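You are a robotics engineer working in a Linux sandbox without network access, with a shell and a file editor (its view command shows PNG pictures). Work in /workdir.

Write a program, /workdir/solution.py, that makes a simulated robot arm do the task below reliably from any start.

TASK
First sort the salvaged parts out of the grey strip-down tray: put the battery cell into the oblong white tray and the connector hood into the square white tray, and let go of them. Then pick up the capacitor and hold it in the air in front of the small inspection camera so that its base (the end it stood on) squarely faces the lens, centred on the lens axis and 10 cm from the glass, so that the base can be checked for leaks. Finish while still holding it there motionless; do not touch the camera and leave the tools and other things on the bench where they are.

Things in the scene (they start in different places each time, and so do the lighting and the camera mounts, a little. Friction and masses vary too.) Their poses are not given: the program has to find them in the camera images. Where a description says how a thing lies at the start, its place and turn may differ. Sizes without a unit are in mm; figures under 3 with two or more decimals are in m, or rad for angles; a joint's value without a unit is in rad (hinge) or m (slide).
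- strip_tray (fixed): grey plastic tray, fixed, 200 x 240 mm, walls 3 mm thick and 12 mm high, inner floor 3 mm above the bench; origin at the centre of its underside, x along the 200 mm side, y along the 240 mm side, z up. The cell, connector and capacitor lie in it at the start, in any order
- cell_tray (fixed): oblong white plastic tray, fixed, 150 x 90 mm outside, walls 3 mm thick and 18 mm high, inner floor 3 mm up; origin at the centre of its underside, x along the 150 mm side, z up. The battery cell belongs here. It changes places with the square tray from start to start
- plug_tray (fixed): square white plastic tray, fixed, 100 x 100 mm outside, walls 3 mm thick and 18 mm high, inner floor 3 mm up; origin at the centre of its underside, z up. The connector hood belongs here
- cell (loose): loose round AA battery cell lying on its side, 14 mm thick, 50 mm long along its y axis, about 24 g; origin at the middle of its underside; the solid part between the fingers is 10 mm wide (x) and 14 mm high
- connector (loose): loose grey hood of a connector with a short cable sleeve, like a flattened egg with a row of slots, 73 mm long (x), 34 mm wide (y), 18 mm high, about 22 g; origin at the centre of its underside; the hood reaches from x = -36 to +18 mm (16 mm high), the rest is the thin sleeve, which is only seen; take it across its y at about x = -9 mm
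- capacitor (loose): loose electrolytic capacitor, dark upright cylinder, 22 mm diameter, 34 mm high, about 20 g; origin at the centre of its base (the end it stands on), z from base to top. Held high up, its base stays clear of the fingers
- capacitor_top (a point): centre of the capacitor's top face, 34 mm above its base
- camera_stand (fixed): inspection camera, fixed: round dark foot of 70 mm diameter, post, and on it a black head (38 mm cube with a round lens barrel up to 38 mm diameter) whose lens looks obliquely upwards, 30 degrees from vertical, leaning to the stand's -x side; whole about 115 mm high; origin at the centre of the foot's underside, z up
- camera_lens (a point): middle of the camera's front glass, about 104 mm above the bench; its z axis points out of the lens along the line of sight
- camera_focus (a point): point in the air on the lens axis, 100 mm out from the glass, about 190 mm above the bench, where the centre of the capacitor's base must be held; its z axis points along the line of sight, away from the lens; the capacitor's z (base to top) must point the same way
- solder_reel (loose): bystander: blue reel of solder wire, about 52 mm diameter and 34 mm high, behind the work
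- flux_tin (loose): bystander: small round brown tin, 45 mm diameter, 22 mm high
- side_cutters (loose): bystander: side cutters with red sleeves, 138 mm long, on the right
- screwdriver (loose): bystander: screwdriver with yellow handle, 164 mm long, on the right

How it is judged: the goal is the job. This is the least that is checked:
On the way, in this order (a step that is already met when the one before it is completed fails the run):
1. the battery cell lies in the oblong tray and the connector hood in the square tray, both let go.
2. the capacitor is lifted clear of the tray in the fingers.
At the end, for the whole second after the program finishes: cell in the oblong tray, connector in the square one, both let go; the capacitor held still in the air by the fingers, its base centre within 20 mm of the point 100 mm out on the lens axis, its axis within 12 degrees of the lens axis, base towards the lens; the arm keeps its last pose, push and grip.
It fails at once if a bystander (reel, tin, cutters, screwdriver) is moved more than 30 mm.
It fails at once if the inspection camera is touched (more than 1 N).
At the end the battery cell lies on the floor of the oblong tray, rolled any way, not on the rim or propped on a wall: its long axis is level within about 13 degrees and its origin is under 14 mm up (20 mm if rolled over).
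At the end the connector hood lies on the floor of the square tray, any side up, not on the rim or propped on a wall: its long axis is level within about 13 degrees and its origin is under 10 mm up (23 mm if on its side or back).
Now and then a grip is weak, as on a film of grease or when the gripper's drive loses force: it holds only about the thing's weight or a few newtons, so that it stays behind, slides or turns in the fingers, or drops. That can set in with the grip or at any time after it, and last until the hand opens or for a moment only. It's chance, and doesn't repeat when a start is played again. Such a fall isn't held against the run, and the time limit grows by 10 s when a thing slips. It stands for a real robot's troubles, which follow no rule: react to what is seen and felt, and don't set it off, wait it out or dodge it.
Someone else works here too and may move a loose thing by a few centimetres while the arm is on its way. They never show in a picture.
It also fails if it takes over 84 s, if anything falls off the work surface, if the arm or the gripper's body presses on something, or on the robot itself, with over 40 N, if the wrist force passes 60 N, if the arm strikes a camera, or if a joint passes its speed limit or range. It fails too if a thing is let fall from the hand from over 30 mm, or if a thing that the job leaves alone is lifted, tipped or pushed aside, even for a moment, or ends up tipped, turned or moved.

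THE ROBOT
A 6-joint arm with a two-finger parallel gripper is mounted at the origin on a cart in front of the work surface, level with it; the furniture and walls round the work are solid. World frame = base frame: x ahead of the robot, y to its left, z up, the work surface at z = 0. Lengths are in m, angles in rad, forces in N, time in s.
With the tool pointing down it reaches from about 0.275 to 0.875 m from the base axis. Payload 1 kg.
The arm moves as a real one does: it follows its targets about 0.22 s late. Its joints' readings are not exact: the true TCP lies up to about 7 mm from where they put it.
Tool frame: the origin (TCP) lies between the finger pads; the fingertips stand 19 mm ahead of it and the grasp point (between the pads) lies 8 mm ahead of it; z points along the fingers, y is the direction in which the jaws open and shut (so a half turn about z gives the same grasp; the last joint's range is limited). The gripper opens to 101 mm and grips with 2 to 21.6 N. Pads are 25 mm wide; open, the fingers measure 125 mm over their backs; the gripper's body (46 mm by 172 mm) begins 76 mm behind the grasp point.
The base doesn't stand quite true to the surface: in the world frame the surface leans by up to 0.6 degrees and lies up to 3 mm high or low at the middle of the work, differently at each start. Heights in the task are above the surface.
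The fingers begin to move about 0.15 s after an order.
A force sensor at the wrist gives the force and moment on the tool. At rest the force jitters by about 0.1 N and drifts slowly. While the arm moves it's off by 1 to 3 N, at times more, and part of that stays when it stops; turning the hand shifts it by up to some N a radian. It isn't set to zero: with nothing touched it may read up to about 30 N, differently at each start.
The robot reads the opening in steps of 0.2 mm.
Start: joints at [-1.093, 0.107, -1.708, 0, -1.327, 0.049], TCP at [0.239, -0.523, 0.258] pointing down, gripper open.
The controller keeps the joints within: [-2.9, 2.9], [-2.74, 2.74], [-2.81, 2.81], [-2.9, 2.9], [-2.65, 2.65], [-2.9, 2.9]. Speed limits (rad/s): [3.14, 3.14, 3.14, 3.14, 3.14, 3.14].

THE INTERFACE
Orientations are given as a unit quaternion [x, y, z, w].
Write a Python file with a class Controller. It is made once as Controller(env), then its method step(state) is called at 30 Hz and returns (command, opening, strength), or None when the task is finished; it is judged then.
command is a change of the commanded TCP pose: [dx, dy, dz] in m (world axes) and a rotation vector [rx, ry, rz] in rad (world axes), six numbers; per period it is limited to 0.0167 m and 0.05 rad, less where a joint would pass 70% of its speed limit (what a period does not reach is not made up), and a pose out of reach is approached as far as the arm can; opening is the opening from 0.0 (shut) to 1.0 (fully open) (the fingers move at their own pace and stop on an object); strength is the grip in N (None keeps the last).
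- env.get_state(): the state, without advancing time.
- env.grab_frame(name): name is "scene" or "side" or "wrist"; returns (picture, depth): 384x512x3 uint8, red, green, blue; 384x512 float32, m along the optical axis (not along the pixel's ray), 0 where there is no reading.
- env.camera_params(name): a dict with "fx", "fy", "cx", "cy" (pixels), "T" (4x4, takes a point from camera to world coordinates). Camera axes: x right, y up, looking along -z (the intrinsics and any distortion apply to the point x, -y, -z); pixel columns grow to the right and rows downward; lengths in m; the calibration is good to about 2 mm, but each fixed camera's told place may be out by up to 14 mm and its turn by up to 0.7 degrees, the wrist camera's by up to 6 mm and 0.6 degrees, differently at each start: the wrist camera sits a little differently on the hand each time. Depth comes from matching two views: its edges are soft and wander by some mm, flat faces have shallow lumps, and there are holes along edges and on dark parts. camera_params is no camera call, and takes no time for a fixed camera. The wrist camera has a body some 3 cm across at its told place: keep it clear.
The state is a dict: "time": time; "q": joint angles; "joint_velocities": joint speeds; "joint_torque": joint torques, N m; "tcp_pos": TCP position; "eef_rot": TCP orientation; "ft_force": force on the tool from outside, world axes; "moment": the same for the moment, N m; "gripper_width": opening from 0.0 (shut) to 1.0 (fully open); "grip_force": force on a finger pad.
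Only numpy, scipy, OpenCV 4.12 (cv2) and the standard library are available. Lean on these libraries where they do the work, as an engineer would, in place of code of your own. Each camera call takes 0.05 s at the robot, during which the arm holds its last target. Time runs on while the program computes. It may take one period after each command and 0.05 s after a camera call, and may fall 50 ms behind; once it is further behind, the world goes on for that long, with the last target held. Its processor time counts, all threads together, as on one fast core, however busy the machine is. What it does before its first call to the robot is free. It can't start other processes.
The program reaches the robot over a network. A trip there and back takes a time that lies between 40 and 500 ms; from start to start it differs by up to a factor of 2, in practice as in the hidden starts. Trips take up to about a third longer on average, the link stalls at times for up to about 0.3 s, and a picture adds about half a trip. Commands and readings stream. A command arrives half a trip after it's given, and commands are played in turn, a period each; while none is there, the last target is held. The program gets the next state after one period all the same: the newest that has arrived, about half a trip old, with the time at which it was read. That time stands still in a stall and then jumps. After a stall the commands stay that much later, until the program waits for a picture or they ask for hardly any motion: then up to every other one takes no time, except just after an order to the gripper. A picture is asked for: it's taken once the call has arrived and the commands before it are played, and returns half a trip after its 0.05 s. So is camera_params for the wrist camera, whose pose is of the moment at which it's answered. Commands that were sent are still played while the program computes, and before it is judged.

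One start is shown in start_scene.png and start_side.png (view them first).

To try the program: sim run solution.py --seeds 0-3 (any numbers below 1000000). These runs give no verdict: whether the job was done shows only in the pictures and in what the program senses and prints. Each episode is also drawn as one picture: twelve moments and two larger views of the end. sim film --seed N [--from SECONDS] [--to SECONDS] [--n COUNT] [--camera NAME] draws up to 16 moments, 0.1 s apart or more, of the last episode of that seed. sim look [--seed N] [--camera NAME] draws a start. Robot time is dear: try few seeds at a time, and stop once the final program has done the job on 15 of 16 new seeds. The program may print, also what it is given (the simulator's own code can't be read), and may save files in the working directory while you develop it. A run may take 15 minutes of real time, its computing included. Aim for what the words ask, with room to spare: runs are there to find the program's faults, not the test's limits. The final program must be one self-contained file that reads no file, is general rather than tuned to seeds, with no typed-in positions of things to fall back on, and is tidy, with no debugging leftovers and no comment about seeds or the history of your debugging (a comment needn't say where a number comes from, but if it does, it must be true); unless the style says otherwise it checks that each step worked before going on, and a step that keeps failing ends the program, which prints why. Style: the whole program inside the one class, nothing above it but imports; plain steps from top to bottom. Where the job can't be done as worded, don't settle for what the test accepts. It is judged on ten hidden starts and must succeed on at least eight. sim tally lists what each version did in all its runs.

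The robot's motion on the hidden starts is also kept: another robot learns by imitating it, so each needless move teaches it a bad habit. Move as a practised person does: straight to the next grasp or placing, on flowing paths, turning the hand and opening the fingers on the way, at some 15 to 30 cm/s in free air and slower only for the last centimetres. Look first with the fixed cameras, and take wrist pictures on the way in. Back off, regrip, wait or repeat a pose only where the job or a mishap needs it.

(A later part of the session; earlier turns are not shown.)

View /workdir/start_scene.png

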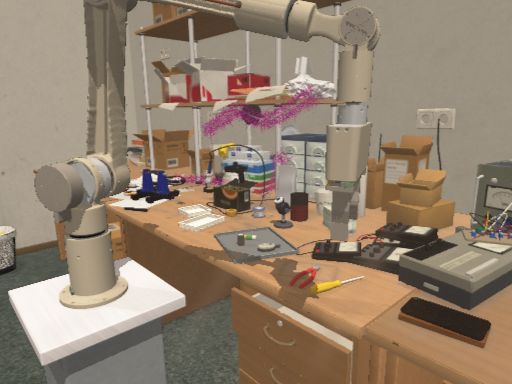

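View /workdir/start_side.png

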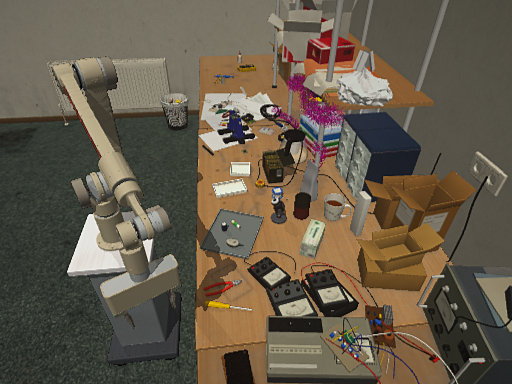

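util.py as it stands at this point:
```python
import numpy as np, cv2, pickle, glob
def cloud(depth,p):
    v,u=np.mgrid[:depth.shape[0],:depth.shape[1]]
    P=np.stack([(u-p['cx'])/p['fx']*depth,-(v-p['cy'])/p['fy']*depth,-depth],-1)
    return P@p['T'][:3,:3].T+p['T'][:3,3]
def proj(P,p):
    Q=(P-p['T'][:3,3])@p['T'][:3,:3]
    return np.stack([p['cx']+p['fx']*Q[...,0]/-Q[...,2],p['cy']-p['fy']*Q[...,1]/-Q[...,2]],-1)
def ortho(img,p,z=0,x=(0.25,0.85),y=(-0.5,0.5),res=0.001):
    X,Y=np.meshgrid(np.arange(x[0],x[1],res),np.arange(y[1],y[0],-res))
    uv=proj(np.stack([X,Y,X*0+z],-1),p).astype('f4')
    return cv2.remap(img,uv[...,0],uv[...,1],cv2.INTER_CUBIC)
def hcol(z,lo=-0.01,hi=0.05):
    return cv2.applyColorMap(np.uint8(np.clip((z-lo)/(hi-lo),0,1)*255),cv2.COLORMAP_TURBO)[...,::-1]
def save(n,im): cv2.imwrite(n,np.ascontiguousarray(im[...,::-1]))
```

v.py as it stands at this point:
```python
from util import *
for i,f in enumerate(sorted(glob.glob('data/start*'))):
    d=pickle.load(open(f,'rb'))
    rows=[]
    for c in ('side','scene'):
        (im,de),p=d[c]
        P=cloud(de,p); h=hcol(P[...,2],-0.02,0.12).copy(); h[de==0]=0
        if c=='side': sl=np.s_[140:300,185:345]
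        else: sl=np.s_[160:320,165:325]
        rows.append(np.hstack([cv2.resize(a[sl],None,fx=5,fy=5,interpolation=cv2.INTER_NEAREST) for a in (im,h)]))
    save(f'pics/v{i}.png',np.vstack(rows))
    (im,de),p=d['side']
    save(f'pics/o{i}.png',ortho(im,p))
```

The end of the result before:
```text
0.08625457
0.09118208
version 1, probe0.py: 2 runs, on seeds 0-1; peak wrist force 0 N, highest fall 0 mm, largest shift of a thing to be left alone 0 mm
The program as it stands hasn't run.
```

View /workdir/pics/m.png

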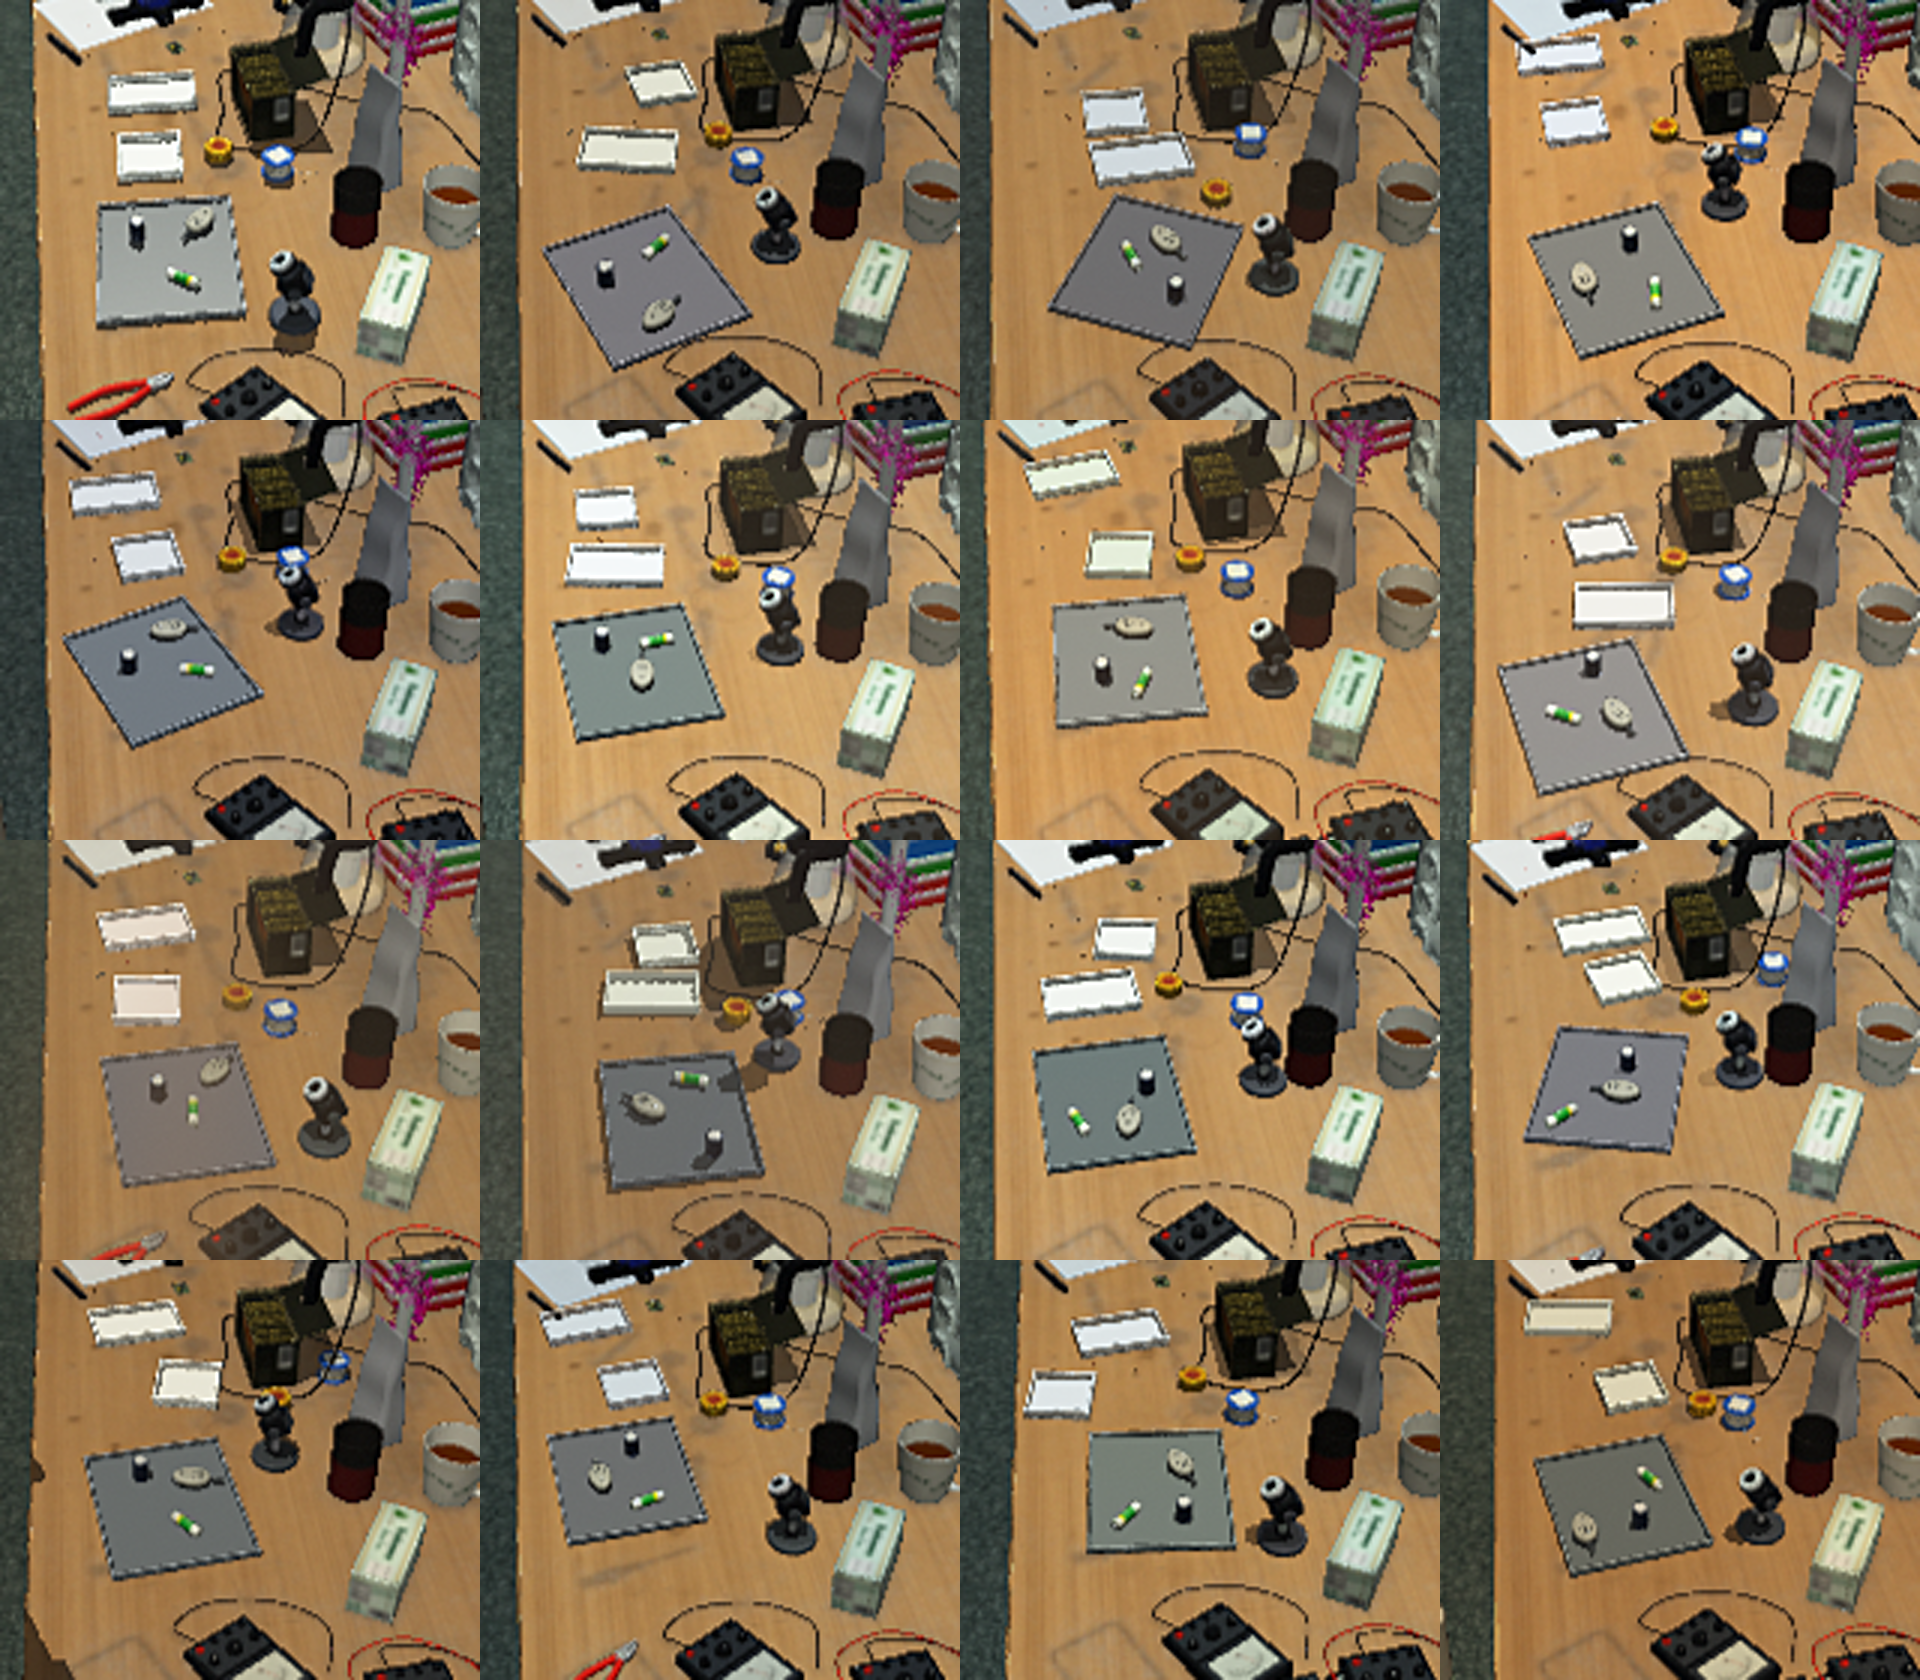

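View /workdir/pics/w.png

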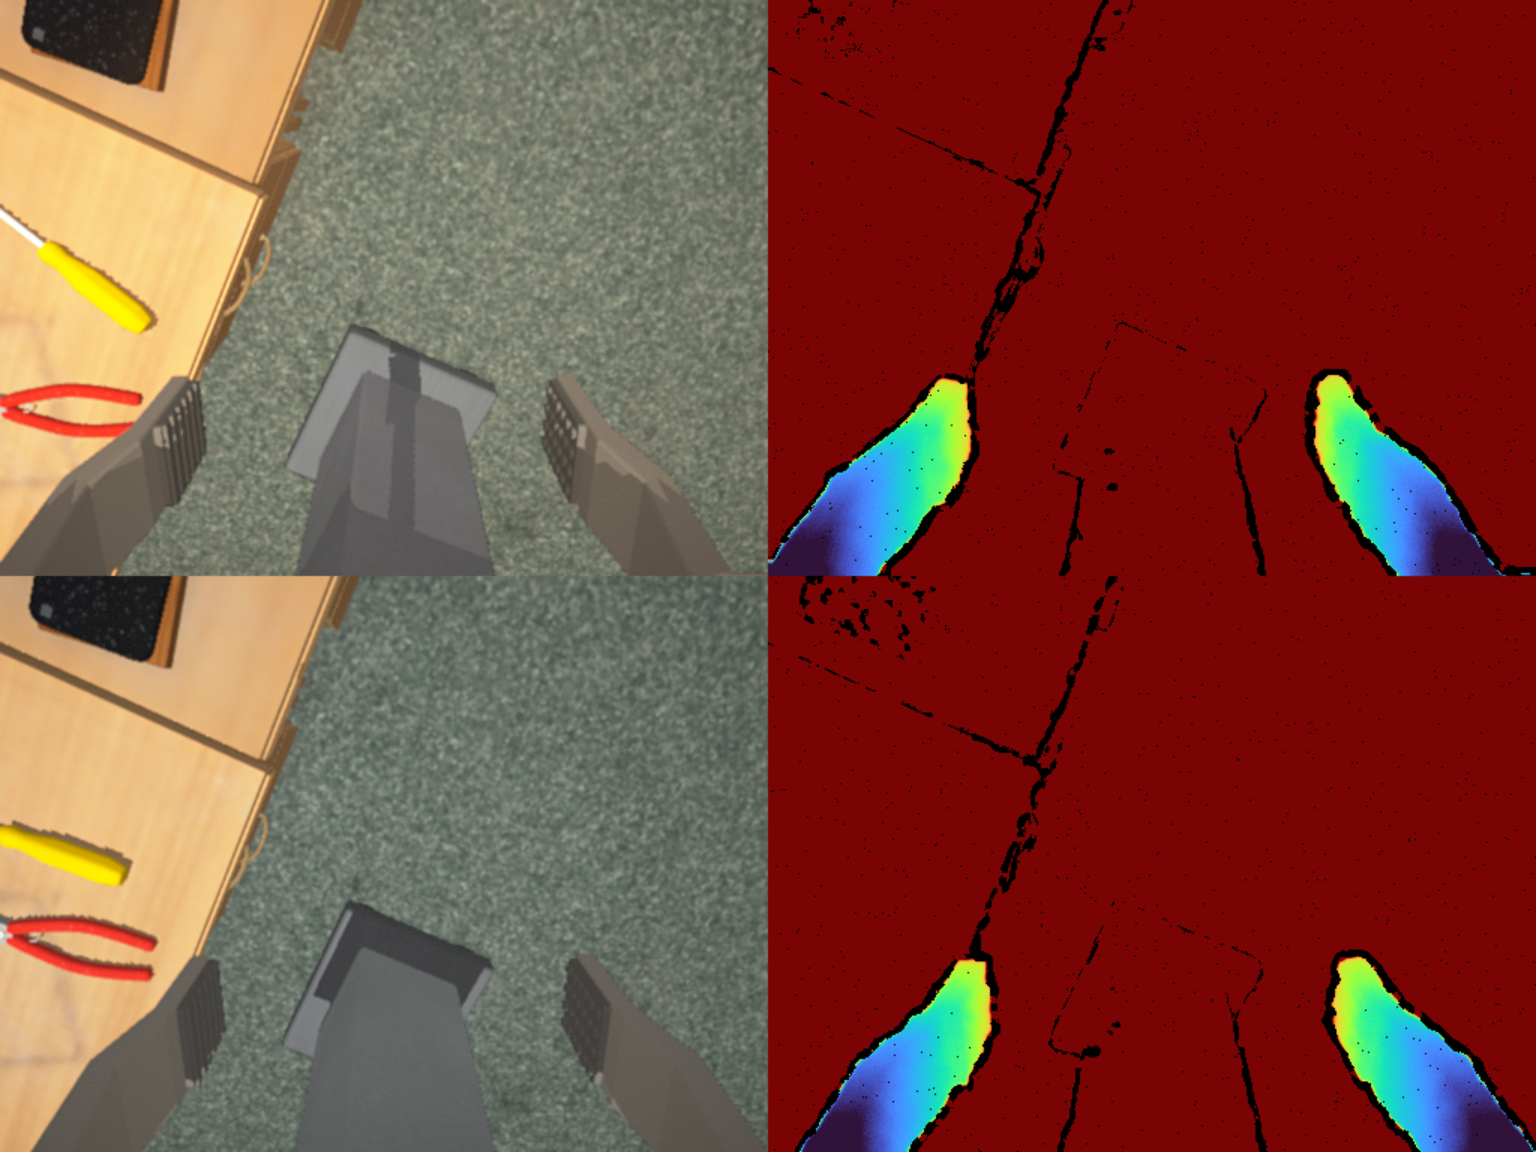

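```bash
cd /workdir; cat > probe1.py <<'E'
import numpy as np, pickle, time
from scipy.spatial.transform import Rotation as R
class Controller:
    def __init__(self, env):
        self.env=env; self.log=[]; self.pics=[]; self.g=self.run(); self.op=1.0
    def step(self,s):
        self.s=s
        c=next(self.g,None)
        if c is None:
            pickle.dump(dict(log=self.log,pics=self.pics),open('/workdir/data/p1_%d.pkl'%(time.time()*1000),'wb'))
            return None
        self.log.append((s,self.p.copy(),self.r.as_quat(),self.op))
        return c,self.op,None
    def pic(self,c):
        a=self.env.get_state(); f=self.env.grab_frame(c); b=self.env.get_state(); p=self.env.camera_params(c); e=self.env.get_state()
        self.pics.append(dict(cam=c,f=f,p=p,s0=a,s1=b,s2=e,n=len(self.log)))
    def go(self,p,yaw,tilt=0,v=0.25,wait=15):
        r=R.from_euler('z',yaw)*R.from_euler('y',-tilt)*R.from_euler('x',np.pi)
        p0,r0=self.p.copy(),self.r; d=np.array(p)-p0; w=(r*r0.inv()).as_rotvec()
        n=int(30*max(1.5*np.linalg.norm(d)/v,1.5*np.linalg.norm(w)/1.2,0.4))
        for i in range(1,n+1):
            u=i/n;u=u*u*(3-2*u)
            pn=p0+u*d;rn=R.from_rotvec(u*w)*r0
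            c=np.r_[pn-self.p,(rn*self.r.inv()).as_rotvec()]
            self.p,self.r=pn,rn
            yield c
        for i in range(wait): yield np.zeros(6)
    def run(self):
        self.p=self.s['tcp_pos'].copy(); self.r=R.from_quat(self.s['eef_rot'])
        for c in ('scene','side','wrist'): self.pic(c)
        yield from self.go([0.52,0.02,0.22],0); self.pic('wrist')
        self.op=0.45
        yield from self.go([0.50,0.0,0.12],0,wait=0); self.pic('wrist')
        for i in range(12): yield np.zeros(6)
        self.pic('wrist')
        yield from self.go([0.48,0.33,0.14],0.5); self.pic('wrist')
        self.op=0.22
        yield from self.go([0.60,0.05,0.24],0,tilt=0.5); self.pic('wrist')
        yield np.zeros(6)
E
sim run probe1.py --seeds 5; sim run probe1.py --seeds 11;  sim run probe1.py --seeds 2; ls data
```

```text
seed 5: ran (13.24 s)
  peaks (forces smoothed over 0.04 s; joint_speed as a share of its limit): {'wrist_N': 1.13, 'joint_speed': 0.17}
seed 5 drawn, picture: /workdir/pics/film_3_5.png
1 run
seed 11: ran (12.84 s)
  peaks (forces smoothed over 0.04 s; joint_speed as a share of its limit): {'wrist_N': 1.1, 'joint_speed': 0.17}
seed 11 drawn, picture: /workdir/pics/film_4_11.png
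1 run
seed 2: ran (12.92 s)
  peaks (forces smoothed over 0.04 s; joint_speed as a share of its limit): {'wrist_N': 1.09, 'joint_speed': 0.17}
seed 2 drawn, picture: /workdir/pics/film_5_2.png
1 run
p1_1799214268337.pkl
p1_1799214281398.pkl
p1_1799214293104.pkl
start_1799214103270.pkl
start_1799214103288.pkl
```

```bash
cd /workdir; cat > v.py <<'E'
from util import *
from scipy.spatial.transform import Rotation as R
np.set_printoptions(precision=4,suppress=True,linewidth=200)
for i,f in enumerate(sorted(glob.glob('data/p1*'))):
    d=pickle.load(open(f,'rb'))
    rows=[]
    for k in d['pics']:
        print(k['cam'],k['n'],[round(k[s]['time'],3) for s in('s0','s1','s2')], k['s1']['tcp_pos'], k['s2']['tcp_pos'])
        if k['cam']=='wrist':
            s=k['s2'];H=np.eye(4);H[:3,:3]=R.from_quat(s['eef_rot']).as_matrix();H[:3,3]=s['tcp_pos']
            if i==0: print((np.linalg.inv(H)@k['p']['T'])[:3])
    for k in [d['pics'][j] for j in (3,5,6,7)]:
        im,de=k['f'];P=cloud(de,k['p']);h=hcol(P[...,2],-0.01,0.04).copy();h[de==0]=0
        rows.append(np.vstack([im,h]))
    save(f'pics/v{i}.png',np.hstack(rows))
    if i==0:
      for s,p,q,op in d['log'][::4]:
        print(round(s['time'],3),p,(s['tcp_pos']-p)*1000,np.degrees((R.from_quat(s['eef_rot'])*R.from_quat(q).inv()).as_rotvec()).round(2),s['q'].round(2),s['ft_force'].round(1),op,round(s['gripper_width'],3))
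E
python3 v.py
```

View /workdir/pics/v0.png

View /workdir/pics/v1.png

View /workdir/pics/v2.png

```text
scene 0 [0.0, 0.125, 0.125] [ 0.2398 -0.5225  0.2574] [ 0.2398 -0.5225  0.2574]
side 0 [0.125, 0.3, 0.3] [ 0.2397 -0.5226  0.2574] [ 0.2397 -0.5226  0.2574]
wrist 0 [0.3, 0.467, 0.542] [ 0.2398 -0.5226  0.2574] [ 0.2397 -0.5226  0.2574]
[[ 0.0014  0.9513  0.3081  0.083 ]
 [ 1.     -0.0012 -0.001   0.001 ]
 [-0.0006  0.3081 -0.9513 -0.1276]]
wrist 125 [4.708, 4.883, 4.958] [0.5194 0.0194 0.2203] [0.5194 0.0194 0.2203]
[[ 0.0014  0.9513  0.3081  0.083 ]
 [ 1.     -0.0012 -0.001   0.001 ]
 [-0.0006  0.3081 -0.9513 -0.1276]]
wrist 143 [5.558, 5.733, 5.808] [0.5014 0.0028 0.1337] [0.4998 0.0013 0.1267]
[[ 0.0014  0.9513  0.3081  0.083 ]
 [ 1.     -0.0012 -0.001   0.001 ]
 [-0.0006  0.3081 -0.9513 -0.1276]]
wrist 155 [6.208, 6.383, 6.458] [ 0.4997 -0.0004  0.1206] [ 0.4996 -0.0004  0.1205]
[[ 0.0014  0.9513  0.3081  0.083 ]
 [ 1.     -0.0012 -0.001   0.001 ]
 [-0.0006  0.3081 -0.9513 -0.1276]]
wrist 229 [8.933, 9.092, 9.175] [0.4795 0.3292 0.1402] [0.4795 0.3293 0.1402]
[[ 0.0014  0.9513  0.3081  0.083 ]
 [ 1.     -0.0012 -0.001   0.001 ]
 [-0.0006  0.3081 -0.9513 -0.1276]]
wrist 301 [11.575, 11.75, 11.825] [0.5993 0.0499 0.24  ] [0.5993 0.0498 0.2401]
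[[ 0.0014  0.9513  0.3081  0.083 ]
 [ 1.     -0.0012 -0.001   0.001 ]
 [-0.0006  0.3081 -0.9513 -0.1276]]
0.0 [ 0.2397 -0.5224  0.2573] [-0.0691 -0.1337  0.0092] [ 0.   -0.   -0.02] [-1.09  0.11 -1.71  0.   -1.33  0.05] [  2.2 -11.3  -2.2] 1.0 1.0
0.683 [ 0.2413 -0.5193  0.257 ] [-1.5972 -3.3048  0.3265] [-0.01 -0.01 -0.39] [-1.09  0.11 -1.71  0.   -1.33  0.05] [  2.4 -11.3  -2.3] 1.0 1.0
0.808 [ 0.245  -0.5122  0.2566] [ -5.2313 -10.2883   0.9169] [-0.02 -0.01 -1.23] [-1.09  0.11 -1.71  0.   -1.33  0.05] [  2.3 -11.1  -2.5] 1.0 1.0
0.942 [ 0.2505 -0.5016  0.2558] [ -9.6849 -19.5094   2.6275] [-0.15 -0.   -2.23] [-1.09  0.1  -1.71  0.   -1.33  0.05] [  2.2 -11.3  -2.1] 1.0 1.0
1.075 [ 0.2577 -0.4877  0.2549] [-14.2259 -27.5252   2.632 ] [-0.11  0.05 -3.23] [-1.08  0.09 -1.72  0.   -1.33  0.05] [  1.4 -11.5  -1.9] 1.0 1.0
1.208 [ 0.2664 -0.4708  0.2537] [-18.2681 -35.1514   2.9784] [-0.1   0.07 -4.15] [-1.06  0.08 -1.74  0.   -1.32  0.04] [  1.6 -10.9  -1.7] 1.0 1.0
1.342 [ 0.2765 -0.4512  0.2524] [-21.8667 -42.2248   3.5339] [-0.11  0.08 -5.  ] [-1.04  0.06 -1.76  0.   -1.32  0.04] [  1.6 -11.1  -2.6] 1.0 1.0
1.475 [ 0.2878 -0.4293  0.2509] [-25.0941 -48.5977   4.0073] [-0.11  0.08 -5.77] [-1.02  0.04 -1.79 -0.   -1.32  0.03] [  2.6 -11.7  -2.5] 1.0 1.0
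1.608 [ 0.3002 -0.4053  0.2492] [-27.9199 -54.2856   4.4784] [-0.12  0.07 -6.46] [-0.98  0.01 -1.82 -0.   -1.31  0.03] [  2.4 -10.6  -3. ] 1.0 1.0
1.742 [ 0.3135 -0.3797  0.2475] [-30.3518 -59.214    4.855 ] [-0.12  0.06 -7.05] [-0.94 -0.02 -1.85 -0.   -1.31  0.02] [  1.3 -11.7  -1.4] 1.0 1.0
1.875 [ 0.3274 -0.3526  0.2456] [-32.3987 -63.3833   5.305 ] [-0.14  0.04 -7.56] [-0.9  -0.05 -1.88 -0.   -1.31  0.02] [  1.3 -11.3  -2.2] 1.0 1.0
2.008 [ 0.342  -0.3244  0.2437] [-34.0535 -66.809    5.7602] [-0.16  0.01 -7.97] [-0.85 -0.08 -1.91 -0.   -1.31  0.02] [  1.9 -11.8  -1.4] 1.0 1.0
2.142 [ 0.357  -0.2955  0.2417] [-35.3366 -69.4607   6.1151] [-0.17 -0.02 -8.26] [-0.79 -0.11 -1.94 -0.   -1.31  0.02] [  0.5 -11.5  -2. ] 1.0 1.0
2.275 [ 0.3722 -0.2661  0.2397] [-36.2397 -71.3508   6.3859] [-0.18 -0.05 -8.48] [-0.73 -0.13 -1.96 -0.   -1.3   0.02] [  0.9 -12.1  -2.5] 1.0 1.0
2.408 [ 0.3875 -0.2365  0.2376] [-36.7732 -72.482    6.5624] [-0.19 -0.08 -8.61] [-0.66 -0.15 -1.99 -0.   -1.3   0.03] [ -0.1 -13.7  -2.5] 1.0 1.0
2.542 [ 0.4027 -0.2071  0.2356] [-36.9281 -72.8463   6.6575] [-0.19 -0.11 -8.65] [-0.59 -0.17 -2.01 -0.   -1.3   0.04] [  1.8 -12.4  -2.2] 1.0 1.0
2.675 [ 0.4176 -0.1781  0.2336] [-36.7215 -72.4405   6.6576] [-0.18 -0.13 -8.59] [-0.52 -0.18 -2.02 -0.   -1.3   0.05] [  2.  -11.6  -1. ] 1.0 1.0
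2.817 [ 0.4322 -0.1499  0.2317] [-35.1952 -69.4377   6.4606] [-0.18 -0.15 -8.22] [-0.44 -0.18 -2.03 -0.   -1.3   0.06] [  1.8 -13.1  -1. ] 1.0 1.0
2.942 [ 0.4462 -0.1229  0.2298] [-35.2977 -69.2534   6.7289] [-0.17 -0.18 -8.2 ] [-0.37 -0.18 -2.03 -0.   -1.29  0.07] [  1.7 -13.3  -2.6] 1.0 1.0
3.075 [ 0.4594 -0.0972  0.2281] [-34.61   -66.2959   5.9314] [-0.14 -0.13 -7.86] [-0.3  -0.18 -2.03 -0.   -1.29  0.08] [  0.5 -12.3  -2.7] 1.0 1.0
3.208 [ 0.4718 -0.0732  0.2264] [-33.1387 -62.7608   5.2674] [-0.13 -0.1  -7.43] [-0.24 -0.16 -2.02 -0.   -1.28  0.09] [  1.3 -13.6  -0.3] 1.0 1.0
3.342 [ 0.4831 -0.0513  0.2249] [-30.9975 -58.4771   4.9778] [-0.12 -0.1  -6.9 ] [-0.18 -0.15 -2.01 -0.   -1.28  0.09] [  0.1 -12.8  -1.6] 1.0 1.0
3.475 [ 0.4932 -0.0318  0.2236] [-28.5071 -53.3819   4.5359] [-0.12 -0.09 -6.28] [-0.12 -0.13 -2.   -0.   -1.27  0.1 ] [ -1.  -12.9  -2.3] 1.0 1.0
3.608 [ 0.502  -0.0149  0.2224] [-25.6125 -47.4812   4.0327] [-0.11 -0.08 -5.58] [-0.07 -0.1  -1.98 -0.   -1.27  0.1 ] [ -0.2 -12.5  -2. ] 1.0 1.0
3.742 [ 0.5092 -0.0009  0.2214] [-22.3149 -40.7892   3.4548] [-0.11 -0.07 -4.78] [-0.03 -0.08 -1.96 -0.   -1.26  0.1 ] [  1.5 -13.7  -2.6] 1.0 1.0
3.875 [0.5147 0.0097 0.2207] [-18.2711 -33.445    2.8287] [-0.12 -0.06 -3.92] [ 0.01 -0.06 -1.94 -0.   -1.26  0.1 ] [  0.9 -13.   -3.4] 1.0 1.0
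4.008 [0.5183 0.0167 0.2202] [-13.7187 -25.4109   2.0028] [-0.13 -0.02 -2.96] [ 0.04 -0.04 -1.93 -0.   -1.26  0.1 ] [  1.5 -13.3  -2.5] 1.0 1.0
4.142 [0.5199 0.0199 0.22  ] [ -8.9403 -16.5652   1.1776] [-0.14 -0.   -1.9 ] [ 0.06 -0.02 -1.91 -0.   -1.25  0.1 ] [ -0.2 -13.6  -2.6] 1.0 1.0
4.275 [0.52 0.02 0.22] [-4.5117 -8.1322  0.5386] [-0.14  0.   -0.88] [ 0.08 -0.01 -1.9  -0.   -1.25  0.1 ] [  0.1 -13.2  -2.1] 1.0 1.0
4.417 [0.52 0.02 0.22] [-1.9248 -3.1142  0.2315] [-0.15  0.   -0.28] [ 0.09 -0.   -1.89 -0.   -1.25  0.09] [  0.8 -13.5  -2. ] 1.0 1.0
4.542 [0.52 0.02 0.22] [-1.0736 -1.5189  0.2338] [-0.15 -0.01 -0.08] [ 0.09 -0.   -1.89 -0.   -1.25  0.09] [  0.2 -13.9  -2.2] 1.0 1.0
4.675 [0.52 0.02 0.22] [-0.754  -0.9414  0.2715] [-0.15 -0.02 -0.01] [ 0.09 -0.   -1.89 -0.   -1.25  0.09] [  0.6 -13.9  -2.2] 1.0 1.0
5.058 [0.5175 0.0175 0.2074] [ 1.9458  1.9898 12.8749] [-0.15 -0.02  0.03] [ 0.09 -0.   -1.89 -0.   -1.25  0.09] [  0.4 -13.8  -2.1] 0.45 1.0
5.192 [0.5117 0.0117 0.1783] [ 8.2105  7.8528 41.8491] [-0.15 -0.11  0.06] [ 0.09 -0.   -1.89 -0.   -1.25  0.09] [  0.5 -13.8  -1.9] 0.45 1.0
5.325 [0.5052 0.0052 0.1459] [14.7678 13.1342 67.1277] [-0.13 -0.44  0.13] [ 0.09  0.   -1.9  -0.   -1.23  0.09] [  1.4 -13.3  -1.2] 0.45 0.869
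5.458 [0.5007 0.0007 0.1234] [13.4221 12.9917 65.2265] [-0.14 -0.12  0.1 ] [ 0.08  0.01 -1.94 -0.   -1.19  0.08] [  0.5 -12.8  -3.4] 0.45 0.683
5.842 [0.5  0.   0.12] [-0.1686  0.9071  5.1679] [-0.16  0.2   0.05] [ 0.06  0.05 -2.02 -0.   -1.07  0.06] [  0.1 -13.9  -1.9] 0.45 0.451
5.975 [0.5  0.   0.12] [0.6794 0.1304 2.9223] [-0.15 -0.1   0.06] [ 0.06  0.06 -2.03 -0.   -1.06  0.06] [  0.5 -13.8  -2.1] 0.45 0.451
6.108 [0.5  0.   0.12] [ 0.2114 -0.1711  1.5696] [-0.15 -0.1   0.06] [ 0.06  0.06 -2.03 -0.   -1.05  0.06] [  0.4 -13.8  -2.4] 0.45 0.451
6.492 [0.4999 0.0011 0.1201] [-0.3429 -1.5336  0.3639] [-0.15 -0.04 -0.05] [ 0.06  0.06 -2.03 -0.   -1.05  0.06] [  0.5 -13.7  -2.2] 0.45 0.451
6.625 [0.4994 0.0095 0.1206] [ 0.0899 -9.9897 -0.2588] [-0.15 -0.03 -0.78] [ 0.06  0.06 -2.03 -0.   -1.05  0.06] [  0.6 -13.7  -2.2] 0.45 0.451
6.767 [0.4985 0.0252 0.1215] [  0.9554 -24.9124  -1.2961] [-0.17 -0.03 -2.07] [ 0.06  0.06 -2.03 -0.   -1.05  0.06] [ -0.  -14.5  -2.3] 0.45 0.451
6.892 [0.4972 0.0469 0.1228] [  1.7903 -40.5865  -2.7569] [-0.17  0.02 -3.44] [ 0.07  0.06 -2.03 -0.   -1.05  0.06] [  0.6 -13.9  -2.9] 0.45 0.451
7.033 [0.4956 0.0734 0.1244] [  2.684  -53.0829  -3.3717] [-0.16  0.   -4.53] [ 0.1   0.05 -2.03 -0.   -1.05  0.07] [  1.4 -14.4  -2.6] 0.45 0.451
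7.158 [0.4937 0.1034 0.1263] [  3.0566 -65.0832  -4.3315] [-0.16  0.03 -5.57] [ 0.14  0.05 -2.03 -0.   -1.06  0.08] [ -0.6 -14.3  -1.7] 0.45 0.451
7.292 [0.4918 0.1358 0.1282] [  2.9172 -73.5223  -5.2707] [-0.17  0.09 -6.28] [ 0.18  0.05 -2.03 -0.   -1.06  0.09] [  0.4 -15.   -1.9] 0.45 0.451
7.425 [0.4897 0.1692 0.1303] [  3.9207 -78.8561  -4.8763] [-0.14 -0.02 -6.74] [ 0.24  0.06 -2.02 -0.   -1.06  0.1 ] [  0.5 -15.5  -1.4] 0.45 0.451
7.558 [0.4877 0.2025 0.1323] [  3.9685 -81.3439  -5.2122] [-0.15  0.01 -6.94] [ 0.3   0.07 -2.01 -0.   -1.07  0.11] [ -0.2 -14.3  -1.4] 0.45 0.451
7.692 [0.4858 0.2343 0.1342] [  4.0411 -80.7204  -5.1744] [-0.15  0.   -6.88] [ 0.36  0.08 -1.99 -0.   -1.07  0.13] [ -0.2 -14.8  -2.4] 0.45 0.451
7.833 [0.484  0.2636 0.136 ] [  3.6311 -75.0443  -4.9847] [-0.15  0.01 -6.38] [ 0.42  0.1  -1.96 -0.   -1.08  0.14] [ -0.2 -14.9  -2.8] 0.45 0.451
7.958 [0.4825 0.289  0.1375] [  3.2442 -70.3696  -4.8503] [-0.16  0.02 -5.96] [ 0.48  0.12 -1.94 -0.   -1.08  0.14] [  0.8 -14.8  -2.6] 0.45 0.451
8.092 [0.4813 0.3093 0.1387] [  2.4564 -60.5772  -4.4752] [-0.16  0.03 -5.11] [ 0.53  0.14 -1.91 -0.   -1.09  0.15] [  1.1 -15.4  -1.9] 0.45 0.451
8.225 [0.4804 0.3233 0.1396] [  1.4328 -47.6964  -3.9338] [-0.17  0.04 -3.99] [ 0.57  0.17 -1.88 -0.   -1.1   0.15] [  1.2 -14.4  -3. ] 0.45 0.451
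8.367 [0.48   0.3297 0.14  ] [  0.5211 -30.5396  -2.7774] [-0.16  0.03 -2.52] [ 0.61  0.19 -1.85 -0.   -1.1   0.15] [  1.2 -15.   -2.3] 0.45 0.451
8.492 [0.48 0.33 0.14] [  0.0048 -15.3588  -1.3586] [-0.13 -0.02 -1.25] [ 0.63  0.21 -1.83 -0.   -1.11  0.15] [  0.6 -14.6  -2.3] 0.45 0.451
8.625 [0.48 0.33 0.14] [-0.4605 -5.8888 -0.5811] [-0.12 -0.04 -0.46] [ 0.64  0.22 -1.81 -0.   -1.11  0.15] [  0.7 -14.6  -2.1] 0.45 0.451
8.758 [0.48 0.33 0.14] [-0.5114 -2.5327 -0.1594] [-0.14 -0.06 -0.15] [ 0.65  0.22 -1.81 -0.   -1.11  0.15] [  0.9 -15.3  -2. ] 0.45 0.451
8.892 [0.48 0.33 0.14] [-0.4832 -1.4191  0.079 ] [-0.13 -0.07 -0.05] [ 0.65  0.22 -1.81 -0.   -1.11  0.15] [  0.6 -15.4  -2. ] 0.45 0.451
9.275 [0.4817 0.3261 0.1414] [-2.2242  3.359  -1.1731] [-0.22  0.31  0.42] [ 0.65  0.22 -1.81 -0.   -1.11  0.15] [  0.7 -15.3  -2.1] 0.22 0.451
9.408 [0.4864 0.315  0.1454] [-6.962  14.4191 -5.1185] [-0.51  1.41  1.53] [ 0.65  0.22 -1.81 -0.   -1.11  0.15] [  0.6 -15.3  -2.2] 0.22 0.451
9.542 [0.4937 0.298  0.1514] [-12.8272  29.4139 -10.0468] [-0.84  2.78  3.  ] [ 0.65  0.22 -1.81 -0.01 -1.11  0.15] [  0.4 -15.1  -2.9] 0.22 0.319
9.683 [0.5031 0.2762 0.1592] [-18.205   41.6735 -14.4135] [-1.17  4.04  4.23] [ 0.63  0.2  -1.82 -0.01 -1.1   0.16] [  0.3 -15.3  -1.3] 0.22 0.226
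9.808 [0.514  0.2508 0.1683] [-23.2076  53.0875 -18.5139] [-1.48  5.24  5.38] [ 0.61  0.17 -1.85 -0.02 -1.08  0.17] [  0.1 -15.6  -2.1] 0.22 0.221
9.942 [0.5259 0.2229 0.1783] [-26.6624  61.344  -21.2579] [-1.68  6.09  6.19] [ 0.58  0.14 -1.87 -0.04 -1.05  0.18] [ -1.  -14.5  -3. ] 0.22 0.221
10.075 [0.5384 0.1937 0.1887] [-29.034   66.9235 -23.2219] [-1.83  6.68  6.74] [ 0.54  0.1  -1.9  -0.05 -1.02  0.19] [ -0.8 -15.1  -2.3] 0.22 0.221
10.208 [0.551  0.1643 0.1992] [-30.3573  69.7549 -24.1301] [-1.9   7.    7.02] [ 0.5   0.06 -1.93 -0.07 -0.99  0.2 ] [ -0.4 -14.8  -2.8] 0.22 0.221
10.342 [0.5631 0.136  0.2093] [-30.5117  69.7809 -24.0033] [-1.9   7.03  7.01] [ 0.45  0.02 -1.96 -0.09 -0.95  0.21] [ -1.5 -14.1  -2.2] 0.22 0.221
10.475 [0.5743 0.1099 0.2186] [-29.5486  66.9411 -22.9531] [-1.83  6.78  6.72] [ 0.4  -0.02 -1.99 -0.1  -0.92  0.22] [ -1.  -14.3  -3.4] 0.22 0.221
10.608 [0.5841 0.087  0.2268] [-27.4213  61.2316 -20.9291] [-1.69  6.24  6.14] [ 0.35 -0.05 -2.01 -0.11 -0.88  0.23] [ -1.5 -13.8  -3.8] 0.22 0.221
10.742 [0.592  0.0687 0.2333] [-24.1216  52.6423 -17.9297] [-1.48  5.42  5.28] [ 0.3  -0.08 -2.02 -0.12 -0.84  0.23] [ -1.1 -13.1  -4. ] 0.22 0.221
10.883 [0.5974 0.0561 0.2378] [-19.0441  39.7701 -13.4253] [-1.18  4.18  3.99] [ 0.25 -0.1  -2.03 -0.12 -0.8   0.24] [ -2.3 -14.7  -3.9] 0.22 0.221
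11.008 [0.5999 0.0503 0.2399] [-13.3413  27.0874  -8.873 ] [-0.85  2.85  2.72] [ 0.22 -0.11 -2.04 -0.12 -0.78  0.24] [ -2.  -14.   -3.5] 0.22 0.221
11.142 [0.6  0.05 0.24] [-6.8823 12.7272 -4.2434] [-0.49  1.4   1.28] [ 0.19 -0.12 -2.04 -0.12 -0.75  0.24] [ -1.  -13.4  -4.3] 0.22 0.221
11.275 [0.6  0.05 0.24] [-3.0572  4.3278 -1.5765] [-0.28  0.54  0.44] [ 0.18 -0.12 -2.04 -0.12 -0.74  0.24] [ -2.3 -13.5  -4.8] 0.22 0.221
11.408 [0.6  0.05 0.24] [-1.5361  1.2874 -0.6072] [-0.19  0.2   0.13] [ 0.17 -0.12 -2.04 -0.12 -0.73  0.24] [ -2.1 -13.7  -4.2] 0.22 0.221
11.542 [0.6  0.05 0.24] [-0.9809  0.37   -0.2458] [-0.16  0.08  0.04] [ 0.17 -0.12 -2.04 -0.12 -0.73  0.24] [ -2.2 -13.9  -4.4] 0.22 0.221
scene 0 [0.0, 0.117, 0.117] [ 0.2368 -0.5169  0.2439] [ 0.2368 -0.5169  0.2439]
side 0 [0.117, 0.25, 0.25] [ 0.2369 -0.5169  0.2441] [ 0.2369 -0.5169  0.2441]
wrist 0 [0.25, 0.392, 0.45] [ 0.2369 -0.5171  0.2445] [ 0.2369 -0.5171  0.2444]
wrist 124 [4.583, 4.725, 4.783] [0.5222 0.014  0.2332] [0.5222 0.014  0.2332]
wrist 142 [5.383, 5.525, 5.583] [ 0.5045 -0.0025  0.1477] [ 0.5029 -0.0038  0.1413]
wrist 154 [5.983, 6.125, 6.183] [ 0.5026 -0.0057  0.1336] [ 0.5025 -0.0058  0.1335]
wrist 228 [8.65, 8.792, 8.85] [0.4823 0.3238 0.1531] [0.4823 0.3239 0.1531]
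wrist 300 [11.25, 11.392, 11.45] [0.6021 0.0445 0.2529] [0.6021 0.0444 0.2529]
scene 0 [0.0, 0.108, 0.108] [ 0.237  -0.517   0.2495] [ 0.237  -0.517   0.2495]
side 0 [0.108, 0.258, 0.258] [ 0.2371 -0.5172  0.2498] [ 0.2371 -0.5172  0.2498]
wrist 0 [0.258, 0.4, 0.467] [ 0.237  -0.5172  0.2498] [ 0.237  -0.5172  0.2499]
wrist 124 [4.6, 4.75, 4.808] [0.522  0.0142 0.2275] [0.522  0.0142 0.2275]
wrist 142 [5.408, 5.558, 5.617] [ 0.5044 -0.0023  0.1421] [ 0.5027 -0.0035  0.1357]
wrist 154 [6.017, 6.167, 6.233] [ 0.5024 -0.0055  0.128 ] [ 0.5023 -0.0055  0.1278]
wrist 228 [8.7, 8.85, 8.917] [0.4822 0.324  0.1475] [0.4822 0.3241 0.1475]
wrist 300 [11.317, 11.458, 11.525] [0.6019 0.0447 0.2473] [0.602  0.0446 0.2473]
```

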